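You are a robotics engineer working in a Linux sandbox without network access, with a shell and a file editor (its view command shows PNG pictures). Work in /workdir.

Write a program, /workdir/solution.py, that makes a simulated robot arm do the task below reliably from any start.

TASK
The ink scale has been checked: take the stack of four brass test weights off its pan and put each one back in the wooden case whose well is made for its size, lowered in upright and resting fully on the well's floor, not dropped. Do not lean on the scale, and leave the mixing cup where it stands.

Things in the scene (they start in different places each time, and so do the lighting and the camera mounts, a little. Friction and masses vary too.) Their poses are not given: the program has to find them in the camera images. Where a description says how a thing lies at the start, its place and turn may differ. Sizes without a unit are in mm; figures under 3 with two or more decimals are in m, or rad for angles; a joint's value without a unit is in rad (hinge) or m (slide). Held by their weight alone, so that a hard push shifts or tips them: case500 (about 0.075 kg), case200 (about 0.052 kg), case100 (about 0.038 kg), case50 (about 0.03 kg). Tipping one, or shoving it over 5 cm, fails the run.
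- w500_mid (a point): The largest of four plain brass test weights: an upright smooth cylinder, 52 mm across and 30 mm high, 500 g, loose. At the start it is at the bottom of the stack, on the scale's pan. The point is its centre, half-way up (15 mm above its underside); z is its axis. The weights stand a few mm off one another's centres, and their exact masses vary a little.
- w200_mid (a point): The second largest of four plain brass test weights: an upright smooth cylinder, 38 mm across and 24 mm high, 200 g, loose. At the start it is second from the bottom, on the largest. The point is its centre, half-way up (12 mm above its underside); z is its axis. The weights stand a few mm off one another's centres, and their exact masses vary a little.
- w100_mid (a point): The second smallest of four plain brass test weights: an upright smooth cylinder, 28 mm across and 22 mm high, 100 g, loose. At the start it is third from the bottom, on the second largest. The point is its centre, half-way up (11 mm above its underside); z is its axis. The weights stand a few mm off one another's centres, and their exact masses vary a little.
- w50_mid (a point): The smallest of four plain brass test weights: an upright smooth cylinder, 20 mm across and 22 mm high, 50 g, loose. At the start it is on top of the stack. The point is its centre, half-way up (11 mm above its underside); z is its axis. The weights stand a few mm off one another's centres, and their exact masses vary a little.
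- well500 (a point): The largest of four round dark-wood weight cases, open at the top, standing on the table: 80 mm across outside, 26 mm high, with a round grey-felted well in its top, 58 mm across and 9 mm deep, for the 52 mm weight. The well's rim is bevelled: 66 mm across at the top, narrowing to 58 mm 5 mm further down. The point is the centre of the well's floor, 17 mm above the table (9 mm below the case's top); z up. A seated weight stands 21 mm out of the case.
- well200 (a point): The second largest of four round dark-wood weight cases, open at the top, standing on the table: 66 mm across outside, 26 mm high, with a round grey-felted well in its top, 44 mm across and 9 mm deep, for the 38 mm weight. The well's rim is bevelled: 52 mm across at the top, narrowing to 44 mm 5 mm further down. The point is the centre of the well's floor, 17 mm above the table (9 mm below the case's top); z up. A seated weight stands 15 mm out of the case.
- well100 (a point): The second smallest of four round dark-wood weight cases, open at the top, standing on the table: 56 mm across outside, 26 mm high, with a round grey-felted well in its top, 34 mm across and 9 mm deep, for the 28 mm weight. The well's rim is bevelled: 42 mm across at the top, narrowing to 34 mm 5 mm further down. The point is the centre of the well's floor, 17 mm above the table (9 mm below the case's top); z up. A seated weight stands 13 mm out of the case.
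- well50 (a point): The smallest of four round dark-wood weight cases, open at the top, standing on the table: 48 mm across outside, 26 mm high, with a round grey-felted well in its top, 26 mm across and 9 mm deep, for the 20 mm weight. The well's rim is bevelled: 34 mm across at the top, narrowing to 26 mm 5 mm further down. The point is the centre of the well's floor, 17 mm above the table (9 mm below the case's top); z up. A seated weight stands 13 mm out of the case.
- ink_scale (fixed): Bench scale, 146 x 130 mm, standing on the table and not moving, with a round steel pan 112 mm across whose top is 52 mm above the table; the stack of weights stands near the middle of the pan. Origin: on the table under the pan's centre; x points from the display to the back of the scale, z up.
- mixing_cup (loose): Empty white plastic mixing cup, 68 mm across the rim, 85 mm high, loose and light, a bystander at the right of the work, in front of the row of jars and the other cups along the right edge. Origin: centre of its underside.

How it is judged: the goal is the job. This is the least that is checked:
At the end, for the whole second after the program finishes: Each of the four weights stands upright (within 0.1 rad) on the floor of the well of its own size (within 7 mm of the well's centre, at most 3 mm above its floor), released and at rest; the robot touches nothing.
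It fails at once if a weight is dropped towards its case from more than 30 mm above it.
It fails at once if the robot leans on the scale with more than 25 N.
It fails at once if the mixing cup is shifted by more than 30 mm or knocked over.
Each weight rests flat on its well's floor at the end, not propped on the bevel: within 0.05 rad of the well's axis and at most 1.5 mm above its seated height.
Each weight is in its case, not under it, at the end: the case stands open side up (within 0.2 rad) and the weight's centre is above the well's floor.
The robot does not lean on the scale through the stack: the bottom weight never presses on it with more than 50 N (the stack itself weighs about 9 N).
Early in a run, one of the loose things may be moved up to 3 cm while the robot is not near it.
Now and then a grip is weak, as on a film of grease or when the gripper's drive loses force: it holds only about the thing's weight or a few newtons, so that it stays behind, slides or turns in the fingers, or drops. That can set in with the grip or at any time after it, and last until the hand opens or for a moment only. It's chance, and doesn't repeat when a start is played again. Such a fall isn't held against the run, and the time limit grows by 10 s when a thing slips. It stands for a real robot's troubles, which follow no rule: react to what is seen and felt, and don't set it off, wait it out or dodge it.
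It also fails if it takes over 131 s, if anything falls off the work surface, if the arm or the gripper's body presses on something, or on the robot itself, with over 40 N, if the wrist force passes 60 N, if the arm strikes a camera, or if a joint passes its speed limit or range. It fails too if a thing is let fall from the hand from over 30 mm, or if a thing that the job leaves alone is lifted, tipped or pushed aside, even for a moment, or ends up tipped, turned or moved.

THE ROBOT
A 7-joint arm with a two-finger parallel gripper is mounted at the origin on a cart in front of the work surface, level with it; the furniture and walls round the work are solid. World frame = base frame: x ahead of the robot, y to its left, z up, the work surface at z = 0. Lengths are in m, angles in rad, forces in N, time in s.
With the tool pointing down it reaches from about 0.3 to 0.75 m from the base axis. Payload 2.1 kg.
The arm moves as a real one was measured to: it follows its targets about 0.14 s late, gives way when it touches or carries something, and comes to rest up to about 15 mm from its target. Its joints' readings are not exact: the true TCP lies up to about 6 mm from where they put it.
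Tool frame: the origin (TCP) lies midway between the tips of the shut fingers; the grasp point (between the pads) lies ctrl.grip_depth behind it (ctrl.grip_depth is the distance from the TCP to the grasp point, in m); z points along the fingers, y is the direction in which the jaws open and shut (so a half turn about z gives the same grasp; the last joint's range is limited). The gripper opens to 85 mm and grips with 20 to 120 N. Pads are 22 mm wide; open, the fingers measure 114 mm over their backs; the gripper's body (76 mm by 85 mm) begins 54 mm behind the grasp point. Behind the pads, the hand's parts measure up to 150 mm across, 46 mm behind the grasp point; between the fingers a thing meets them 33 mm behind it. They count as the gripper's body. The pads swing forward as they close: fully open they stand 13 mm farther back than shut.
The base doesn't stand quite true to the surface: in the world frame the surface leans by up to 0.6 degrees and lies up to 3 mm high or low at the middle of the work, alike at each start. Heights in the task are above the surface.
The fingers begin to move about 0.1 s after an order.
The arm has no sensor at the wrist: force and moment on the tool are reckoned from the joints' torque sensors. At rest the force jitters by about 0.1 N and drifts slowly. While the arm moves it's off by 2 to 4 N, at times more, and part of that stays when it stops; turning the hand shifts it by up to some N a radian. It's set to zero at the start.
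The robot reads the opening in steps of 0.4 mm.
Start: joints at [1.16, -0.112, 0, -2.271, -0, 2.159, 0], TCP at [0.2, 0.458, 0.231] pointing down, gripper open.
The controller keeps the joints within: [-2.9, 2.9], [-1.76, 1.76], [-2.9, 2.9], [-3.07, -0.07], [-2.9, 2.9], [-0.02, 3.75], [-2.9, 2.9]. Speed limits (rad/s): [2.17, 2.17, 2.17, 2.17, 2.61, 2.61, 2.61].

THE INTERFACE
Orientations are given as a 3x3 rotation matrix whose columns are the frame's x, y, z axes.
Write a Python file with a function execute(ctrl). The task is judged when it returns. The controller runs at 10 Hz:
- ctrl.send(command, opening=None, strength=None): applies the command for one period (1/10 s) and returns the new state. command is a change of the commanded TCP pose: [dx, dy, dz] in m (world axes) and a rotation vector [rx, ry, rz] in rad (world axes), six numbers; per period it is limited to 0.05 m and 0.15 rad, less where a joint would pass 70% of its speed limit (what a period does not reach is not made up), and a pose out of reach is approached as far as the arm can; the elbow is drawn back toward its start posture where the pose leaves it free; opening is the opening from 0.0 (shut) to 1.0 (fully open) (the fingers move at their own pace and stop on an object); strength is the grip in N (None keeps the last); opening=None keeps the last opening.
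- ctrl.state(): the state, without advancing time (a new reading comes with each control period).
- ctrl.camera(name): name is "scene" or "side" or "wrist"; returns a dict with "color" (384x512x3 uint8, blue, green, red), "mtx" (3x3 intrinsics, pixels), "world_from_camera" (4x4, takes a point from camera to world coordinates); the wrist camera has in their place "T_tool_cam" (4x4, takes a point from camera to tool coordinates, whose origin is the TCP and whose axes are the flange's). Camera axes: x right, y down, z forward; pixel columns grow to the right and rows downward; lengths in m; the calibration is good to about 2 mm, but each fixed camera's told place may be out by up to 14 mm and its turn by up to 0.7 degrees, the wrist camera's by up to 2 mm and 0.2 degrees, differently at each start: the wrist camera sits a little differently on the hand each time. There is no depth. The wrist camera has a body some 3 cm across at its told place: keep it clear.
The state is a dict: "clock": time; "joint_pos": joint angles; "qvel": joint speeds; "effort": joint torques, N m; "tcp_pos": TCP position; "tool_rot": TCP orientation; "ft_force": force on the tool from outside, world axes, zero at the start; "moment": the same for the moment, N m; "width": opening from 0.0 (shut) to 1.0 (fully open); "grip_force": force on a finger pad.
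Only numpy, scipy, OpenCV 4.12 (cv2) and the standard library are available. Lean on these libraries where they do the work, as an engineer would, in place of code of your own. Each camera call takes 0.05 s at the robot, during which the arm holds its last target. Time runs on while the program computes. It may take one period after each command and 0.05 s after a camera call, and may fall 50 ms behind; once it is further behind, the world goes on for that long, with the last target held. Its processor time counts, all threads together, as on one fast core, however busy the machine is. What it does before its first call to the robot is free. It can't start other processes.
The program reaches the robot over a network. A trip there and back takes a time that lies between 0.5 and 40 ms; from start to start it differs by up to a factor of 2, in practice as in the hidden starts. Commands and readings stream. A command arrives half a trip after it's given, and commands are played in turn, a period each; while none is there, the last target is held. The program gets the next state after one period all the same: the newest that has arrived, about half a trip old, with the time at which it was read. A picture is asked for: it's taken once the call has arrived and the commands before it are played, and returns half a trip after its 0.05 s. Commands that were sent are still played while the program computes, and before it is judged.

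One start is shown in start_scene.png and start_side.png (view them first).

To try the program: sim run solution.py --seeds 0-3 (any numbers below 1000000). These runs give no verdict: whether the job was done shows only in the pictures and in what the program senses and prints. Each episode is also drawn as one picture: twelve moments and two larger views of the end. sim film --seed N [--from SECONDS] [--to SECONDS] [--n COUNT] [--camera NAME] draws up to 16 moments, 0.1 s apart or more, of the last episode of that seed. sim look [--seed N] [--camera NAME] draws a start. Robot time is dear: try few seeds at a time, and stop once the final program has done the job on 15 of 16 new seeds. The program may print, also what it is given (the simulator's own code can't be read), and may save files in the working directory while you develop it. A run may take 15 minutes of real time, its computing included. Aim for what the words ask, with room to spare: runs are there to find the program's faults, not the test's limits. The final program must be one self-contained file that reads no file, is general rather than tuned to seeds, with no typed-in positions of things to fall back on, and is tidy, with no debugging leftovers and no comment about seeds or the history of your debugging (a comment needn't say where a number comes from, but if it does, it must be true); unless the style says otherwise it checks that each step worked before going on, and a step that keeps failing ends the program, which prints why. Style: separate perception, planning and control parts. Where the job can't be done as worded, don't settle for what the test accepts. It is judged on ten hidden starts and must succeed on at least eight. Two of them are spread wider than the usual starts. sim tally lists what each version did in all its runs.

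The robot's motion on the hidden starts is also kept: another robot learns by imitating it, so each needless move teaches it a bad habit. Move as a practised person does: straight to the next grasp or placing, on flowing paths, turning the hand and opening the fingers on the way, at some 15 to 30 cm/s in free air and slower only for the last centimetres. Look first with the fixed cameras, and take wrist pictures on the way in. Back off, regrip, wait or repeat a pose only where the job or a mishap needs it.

View /workdir/start_scene.png

View /workdir/start_side.png

```bash
cd /workdir; ls -la; sim --help; sim run --help; sim look --help; sim film --help; nproc; python3 -V
```

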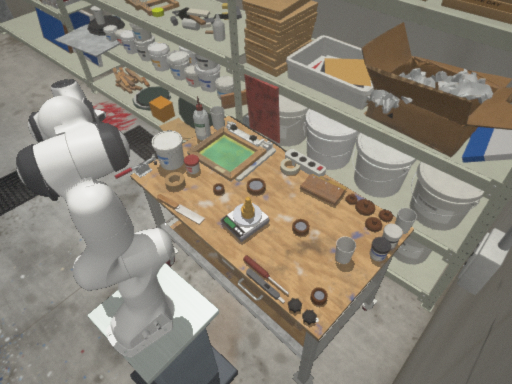

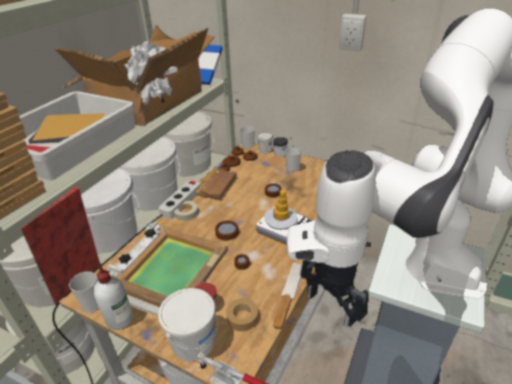

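```text
total 600
drwxr-xr-x  3 agent agent   4096 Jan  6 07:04 .
drwxr-xr-x 23 root  root    4096 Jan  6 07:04 ..
drwxr-xr-x  2 agent agent   4096 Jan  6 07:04 pics
-rw-r--r--  1 agent agent 331600 Jan  1  1970 start_scene.png
-rw-r--r--  1 agent agent 267462 Jan  1  1970 start_side.png
usage: sim [-h] {run,look,film,tally} ...

positional arguments:
  {run,look,film,tally}

options:
  -h, --help            show this help message and exit
usage: sim run [-h] [--seeds SEEDS] [--film] program

positional arguments:
  program

options:
  -h, --help     show this help message and exit
  --seeds SEEDS
  --film
usage: sim look [-h] [--seed SEED] [--camera CAMERA]

options:
  -h, --help       show this help message and exit
  --seed SEED
  --camera CAMERA
usage: sim film [-h] [--seed SEED] [--from START] [--to STOP] [--n N]
                [--camera CAMERA]

options:
  -h, --help       show this help message and exit
  --seed SEED
  --from START
  --to STOP
  --n N
  --camera CAMERA
4
Python 3.13.15
```

```bash
cd /workdir; mkdir -p data; cat > grab.py <<'E'
import numpy as np, pickle, time, os
def execute(ctrl):
    d={n:ctrl.camera(n) for n in ("scene","side","wrist")}
    d['state']=ctrl.state()
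    np.set_printoptions(precision=4,suppress=True)
    k=len(os.listdir('data'))
    if k==0:
        print(ctrl.grip_depth, dir(ctrl))
        print(d['state'])
    for n in ("scene","side","wrist"):
        if k<2: print(n,{k:v for k,v in d[n].items() if k!='color'})
    pickle.dump(d,open('data/s%03d.pkl'%k,'wb'))
E
time sim run grab.py --seeds 0-1; ls -la data pics; time sim look --seed 2 --camera wrist; sim tally
```

```text
seed 0: ran (1.45 s)
  peaks (forces smoothed over 0.04 s; joint_speed as a share of its limit): {'wrist_N': 0.03, 'joint_speed': 0.0}
  printed:
    scene {'mtx': array([[383.8113,   0.    , 261.6054],
           [  0.    , 383.8113, 195.5911],
           [  0.    ,   0.    ,   1.    ]]), 'world_from_camera': array([[ 0.6561, -0.5791,  0.4839, -0.1654],
           [-0.7542, -0.4791,  0.4492, -0.6731],
           [-0.0283, -0.6596, -0.751 ,  1.197 ],
           [ 0.    ,  0.    ,  0.    ,  1.    ]])}
    side {'mtx': array([[392.4049,   0.    , 259.6258],
           [  0.    , 392.4049, 197.6262],
           [  0.    ,   0.    ,   1.    ]]), 'world_from_camera': array([[-0.9053, -0.2399,  0.3507,  0.0765],
           [-0.4249,  0.5109, -0.7473,  0.9744],
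           [ 0.0001, -0.8255, -0.5644,  0.848 ],
           [ 0.    ,  0.    ,  0.    ,  1.    ]])}
    wrist {'mtx': array([[416.8635,   0.    , 258.1986],
           [  0.    , 416.8635, 202.8076],
           [  0.    ,   0.    ,   1.    ]]), 'T_tool_cam': array([[-0.0006,  0.9615,  0.2747, -0.0687],
           [-1.    , -0.0004, -0.0007, -0.0192],
           [-0.0005, -0.2747,  0.9615, -0.1422],
           [ 0.    ,  0.    ,  0.    ,  1.    ]])}
seed 1: ran (1.46 s)
  peaks (forces smoothed over 0.04 s; joint_speed as a share of its limit): {'wrist_N': 0.03, 'joint_speed': 0.0}
  printed:
    0.0187 ['PlanningError', '__class__', '__delattr__', '__dict__', '__dir__', '__doc__', '__eq__', '__format__', '__ge__', '__getattribute__', '__getstate__', '__gt__', '__hash__', '__init__', '__init_subclass__', '__le__', '__lt__', '__module__', '__ne__', '__new__', '__reduce__', '__reduce_ex__', '__repr__', '__setattr__', '__sizeof__', '__str__', '__subclasshook__', '__weakref__', 'camera', 'grip_depth', 'send', 'state']
    {'clock': 0.1583, 'joint_pos': array([ 1.16  , -0.1117, -0.    , -2.2715, -0.    ,  2.1591, -0.    ]), 'qvel': array([-0.0003,  0.0002,  0.0008,  0.0005, -0.0004,  0.0003, -0.0006]), 'effort': array([ -0.1214, -26.0113,  -0.2369,  22.618 ,   0.5503,   2.5034,
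            -0.0743]), 'tcp_pos': array([0.1995, 0.4581, 0.231 ]), 'tool_rot': array([[ 0.3993,  0.9168, -0.0003],
           [ 0.9168, -0.3993, -0.0006],
           [-0.0007,  0.    , -1.    ]]), 'ft_force': array([-0.0358,  0.0271, -0.0165]), 'moment': array([ 0.0007, -0.0066,  0.0068]), 'grip_force': 0.0, 'width': 1.0019672131147541}
    scene {'mtx': array([[383.8113,   0.    , 261.6054],
           [  0.    , 383.8113, 195.5911],
           [  0.    ,   0.    ,   1.    ]]), 'world_from_camera': array([[ 0.6697, -0.5539,  0.4947, -0.1458],
           [-0.7426, -0.4961,  0.4499, -0.6524],
           [-0.0037, -0.6686, -0.7436,  1.1918],
           [ 0.    ,  0.    ,  0.    ,  1.    ]])}
    side {'mtx': array([[392.4049,   0.    , 259.6258],
           [  0.    , 392.4049, 197.6262],
           [  0.    ,   0.    ,   1.    ]]), 'world_from_camera': array([[-0.914 , -0.2375,  0.329 ,  0.0944],
           [-0.4057,  0.5239, -0.7489,  0.9787],
           [ 0.0055, -0.818 , -0.5752,  0.872 ],
           [ 0.    ,  0.    ,  0.    ,  1.    ]])}
    wrist {'mtx': array([[416.8635,   0.    , 258.1986],
           [  0.    , 416.8635, 202.8076],
           [  0.    ,   0.    ,   1.    ]]), 'T_tool_cam': array([[-0.0006,  0.9615,  0.2747, -0.0687],
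           [-1.    , -0.0004, -0.0007, -0.0192],
           [-0.0005, -0.2747,  0.9615, -0.1422],
           [ 0.    ,  0.    ,  0.    ,  1.    ]])}
2 run
data:
total 3472
drwxr-xr-x 2 agent agent    4096 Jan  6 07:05 .
drwxr-xr-x 4 agent agent    4096 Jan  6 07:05 ..
-rw-r--r-- 1 agent agent 1771319 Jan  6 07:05 s000.pkl
-rw-r--r-- 1 agent agent 1771319 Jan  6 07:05 s001.pkl

pics:
total 8
drwxr-xr-x 2 agent agent 4096 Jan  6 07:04 .
drwxr-xr-x 4 agent agent 4096 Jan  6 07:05 ..
picture: /workdir/pics/look_1.png
version 1, grab.py: 2 runs, on seeds 0-1; peak wrist force 0 N, highest fall 0 mm, largest shift of a thing to be left alone 0 mm
The program as it stands hasn't run.

real	0m7.265s
user	0m0.027s
sys	0m0.004s

real	0m3.151s
user	0m0.035s
sys	0m0.005s
```

```bash
cd /workdir; for s in 2 3 4 5 6 7 8 9; do sim look --seed $s --camera scene; done; sim look --seed 2; ls pics; python3 -c "
import cv2,glob
for f in sorted(glob.glob('pics/*')): print(f,cv2.imread(f).shape)
import pickle,numpy as np
ims=[]
for k in (0,1):
    d=pickle.load(open('data/s%03d.pkl'%k,'rb'))
    ims.append(np.hstack([cv2.resize(d['scene']['color'][100:350,120:420],None,fx=3,fy=3,interpolation=cv2.INTER_CUBIC),cv2.resize(d['side']['color'][110:360,100:400],None,fx=3,fy=3,interpolation=cv2.INTER_CUBIC)]))
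cv2.imwrite('v.png',np.vstack(ims))
"
```

View /workdir/v.png

View /workdir/pics/look_1.png

```text
picture: /workdir/pics/look_2.png
picture: /workdir/pics/look_3.png
picture: /workdir/pics/look_4.png
picture: /workdir/pics/look_5.png
picture: /workdir/pics/look_6.png
picture: /workdir/pics/look_7.png
picture: /workdir/pics/look_8.png
picture: /workdir/pics/look_9.png
picture: /workdir/pics/look_10.png
look_1.png
look_10.png
look_2.png
look_3.png
look_4.png
look_5.png
look_6.png
look_7.png
look_8.png
look_9.png
pics/look_1.png (384, 512, 3)
pics/look_10.png (384, 512, 3)
pics/look_2.png (384, 512, 3)
pics/look_3.png (384, 512, 3)
pics/look_4.png (384, 512, 3)
pics/look_5.png (384, 512, 3)
pics/look_6.png (384, 512, 3)
pics/look_7.png (384, 512, 3)
pics/look_8.png (384, 512, 3)
pics/look_9.png (384, 512, 3)
```

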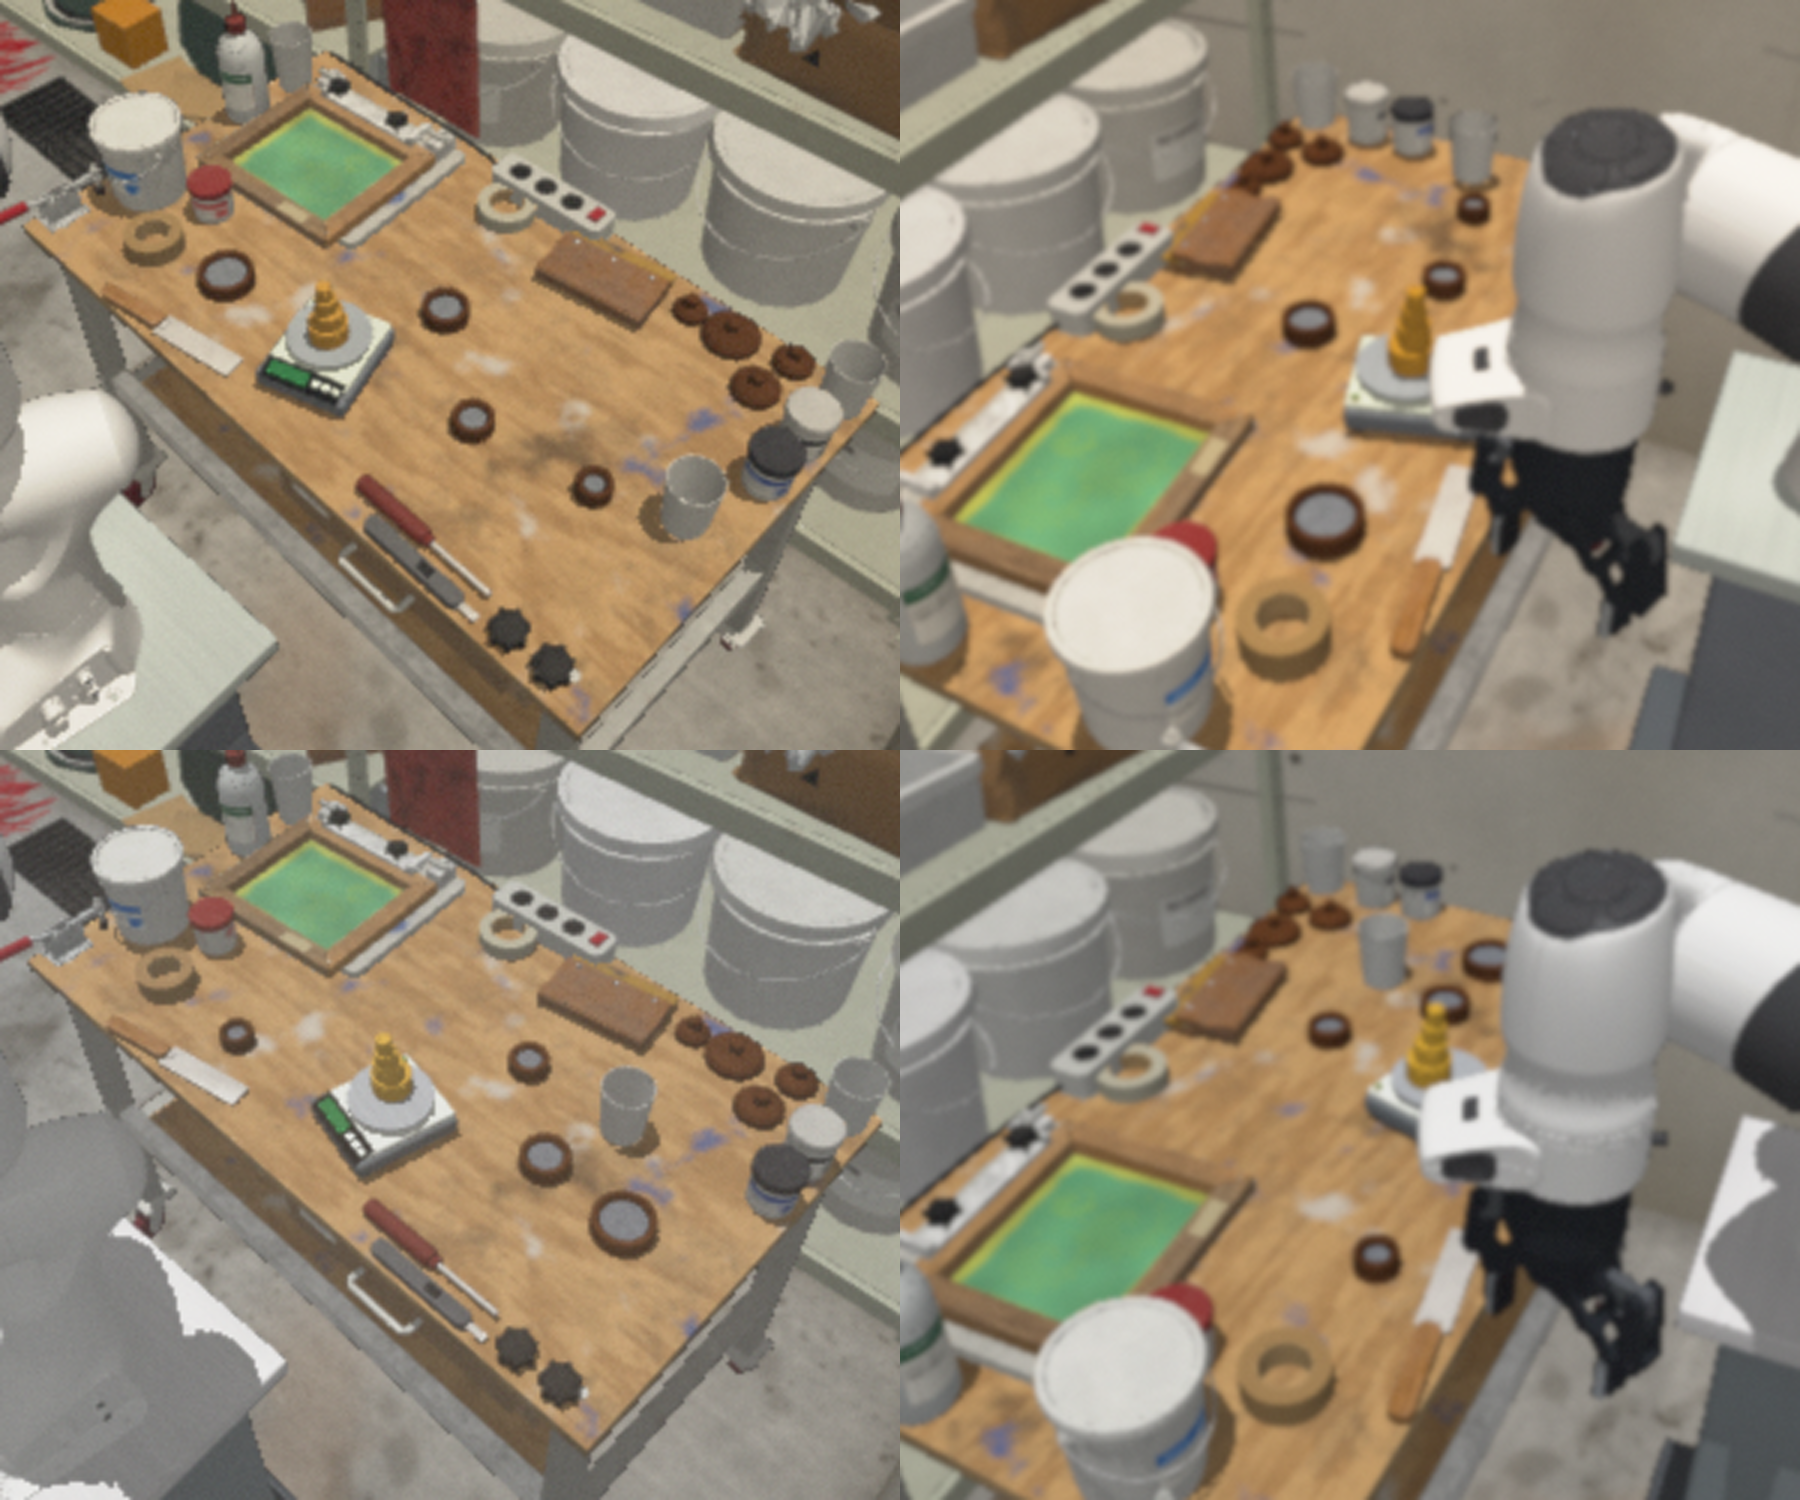

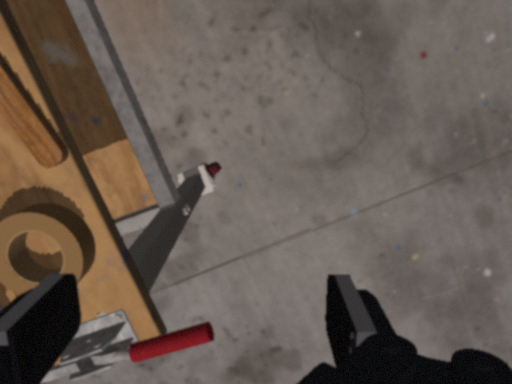

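```bash
cd /workdir; for s in 10 11 12 13; do sim look --seed $s --camera scene; done;  python3 -c "
import cv2,numpy as np
ims=[cv2.resize(cv2.imread('pics/look_%d.png'%k)[100:350,120:420],None,fx=2,fy=2,interpolation=cv2.INTER_CUBIC) for k in [2,3,4,5,6,7,8,9,11,12,13,14]]
cv2.imwrite('v.png',np.vstack([np.hstack(ims[i:i+3]) for i in (0,3,6,9)]))
"
```

View /workdir/v.png

```text
picture: /workdir/pics/look_11.png
picture: /workdir/pics/look_12.png
picture: /workdir/pics/look_13.png
picture: /workdir/pics/look_14.png
```

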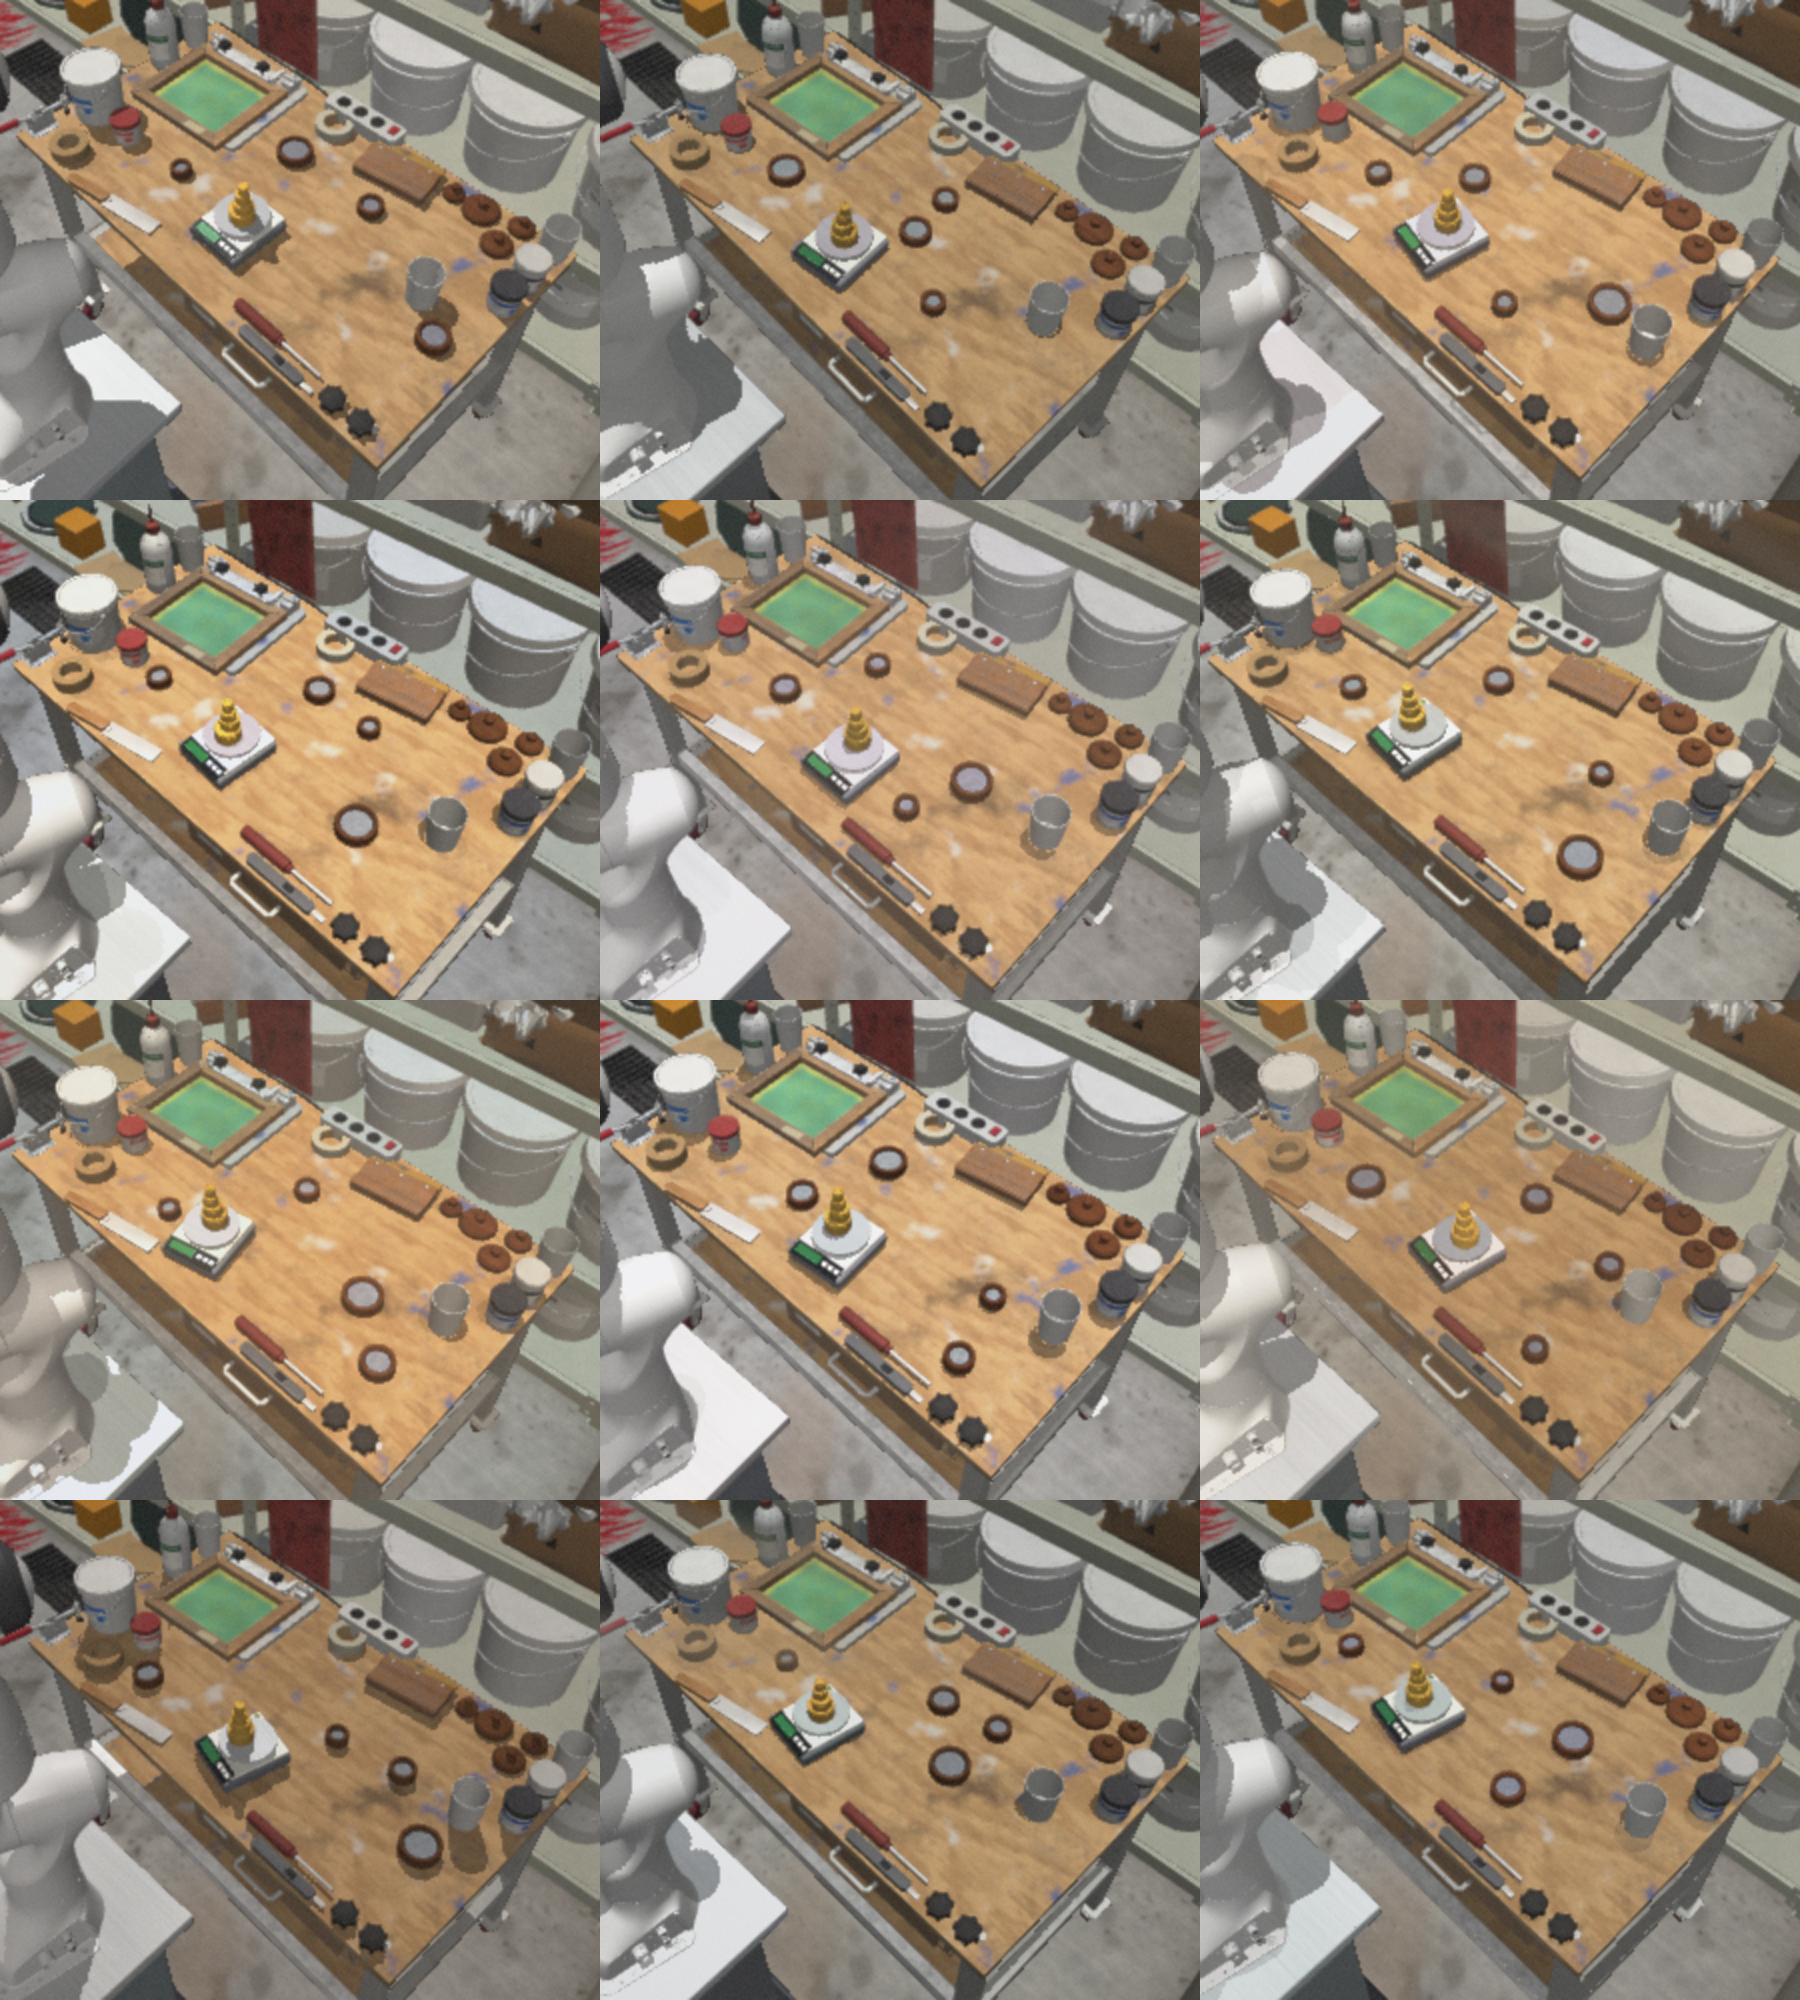

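```bash
cd /workdir; for s in 3 4 5 6 7; do sim look --seed $s --camera wrist; done; cat > t.py <<'E'
import cv2,numpy as np,pickle
out=[]
for k in (0,1):
    d=pickle.load(open('data/s%03d.pkl'%k,'rb'))
    print(d['scene']['world_from_camera'][:3,3])
    row=[]
    for n in ('scene','side'):
        c=d[n];T=np.linalg.inv(c['world_from_camera'])
        X,Y=np.meshgrid(np.arange(0.95,0.15,-0.0015),np.arange(0.65,-0.65,-0.0015),indexing='ij')
        P=np.stack([X,Y,X*0+0.026],-1)@T[:3,:3].T+T[:3,3]; P=P@c['mtx'].T
        im=cv2.remap(c['color'],(P[...,0]/P[...,2]).astype('f'),(P[...,1]/P[...,2]).astype('f'),cv2.INTER_CUBIC)
        for x in np.arange(0.2,0.95,0.1):
            for y in np.arange(-0.6,0.65,0.1):
                cv2.circle(im,(int((0.65-y)/.0015),int((0.95-x)/.0015)),2,(255,0,0) if abs(y)>.01 and abs(x-.5)>.01 else (0,0,255),-1)
        row.append(im)
    out.append(np.hstack(row))
cv2.imwrite('v.png',np.vstack(out))
ims=[cv2.imread('pics/look_%d.png'%k)[240:] for k in [1,15,16,17,18,19]]
cv2.imwrite('v2.png',cv2.resize(np.vstack(ims),None,fx=2,fy=2))
E
python3 t.py
```

View /workdir/v.png

View /workdir/v2.png

```text
picture: /workdir/pics/look_15.png
picture: /workdir/pics/look_16.png
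picture: /workdir/pics/look_17.png
picture: /workdir/pics/look_18.png
picture: /workdir/pics/look_19.png
[-0.14577067 -0.65238023  1.19176014]
[-0.1653704  -0.67306592  1.19702134]
```

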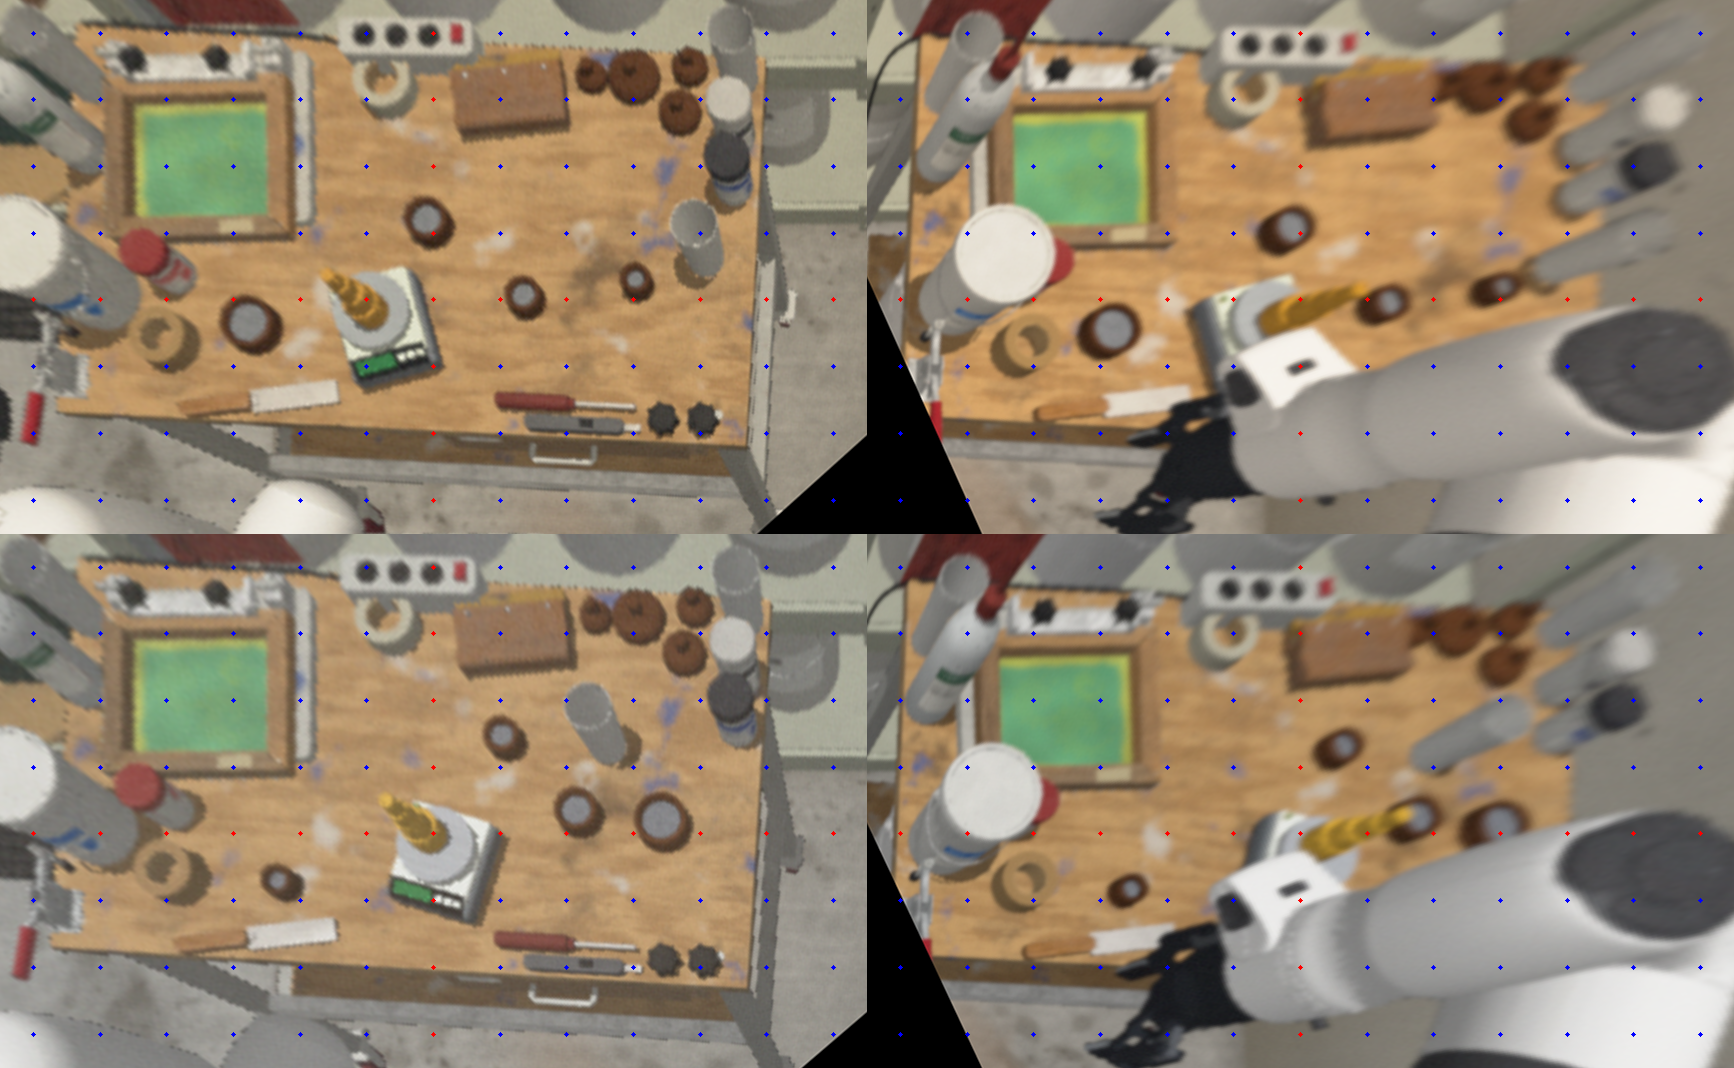

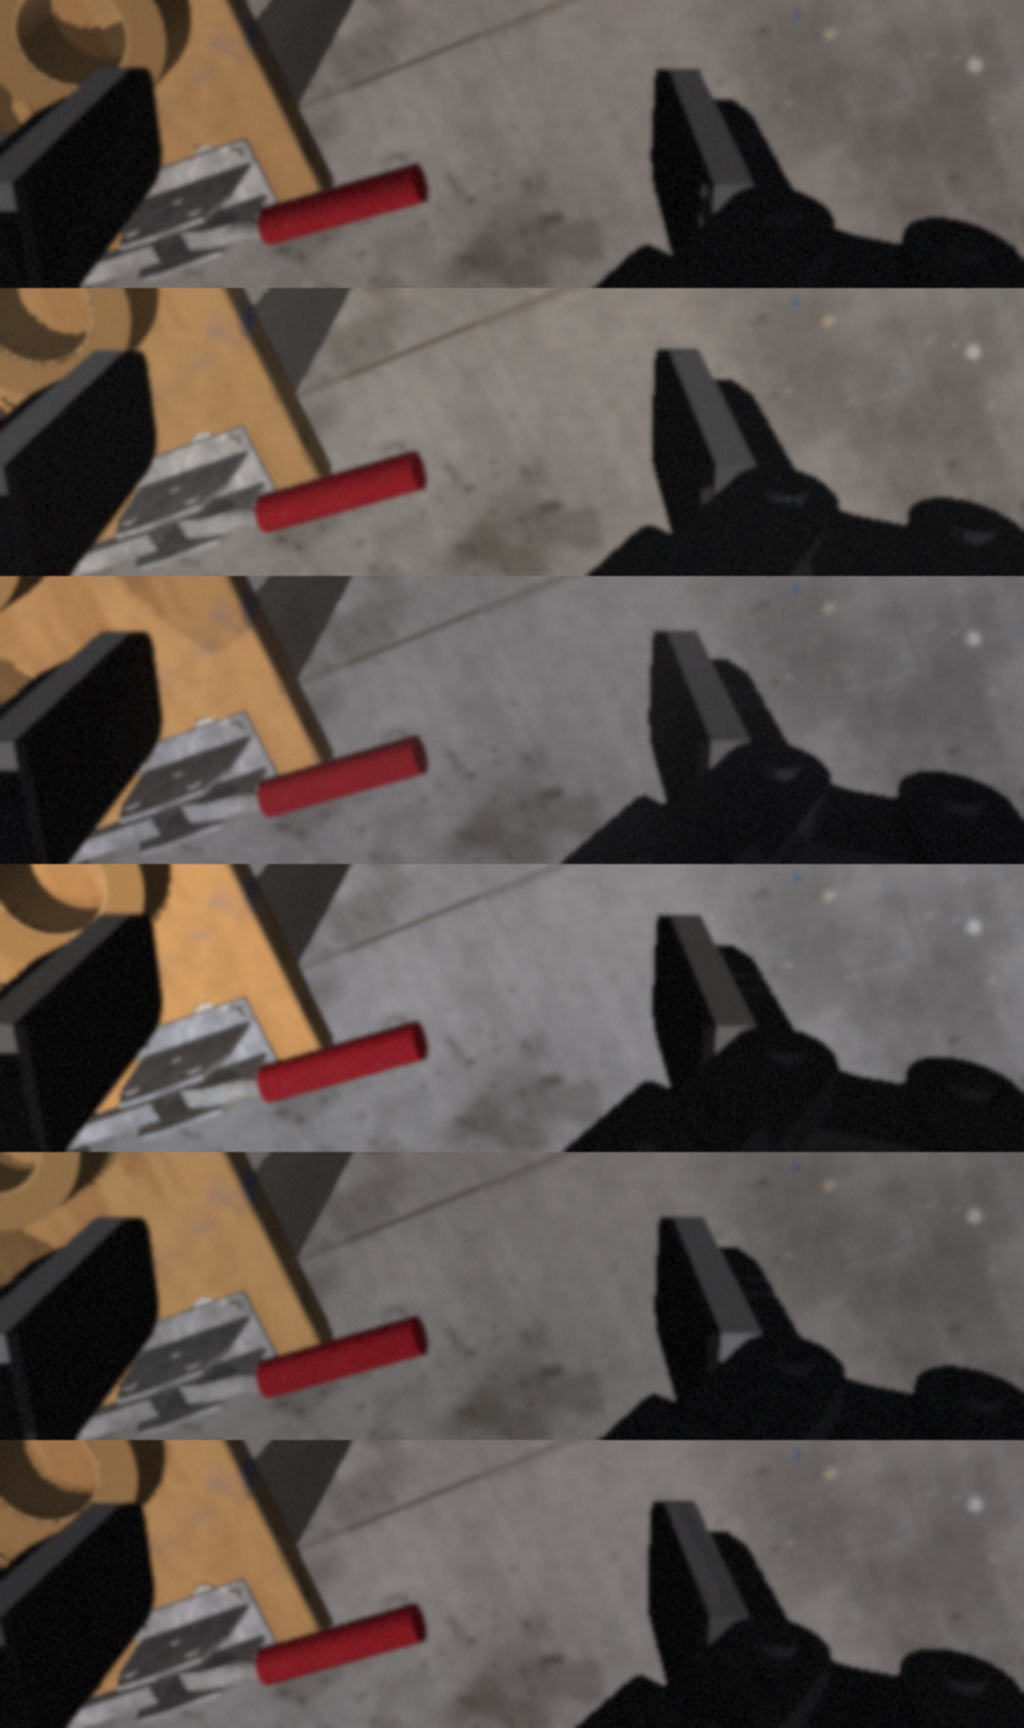

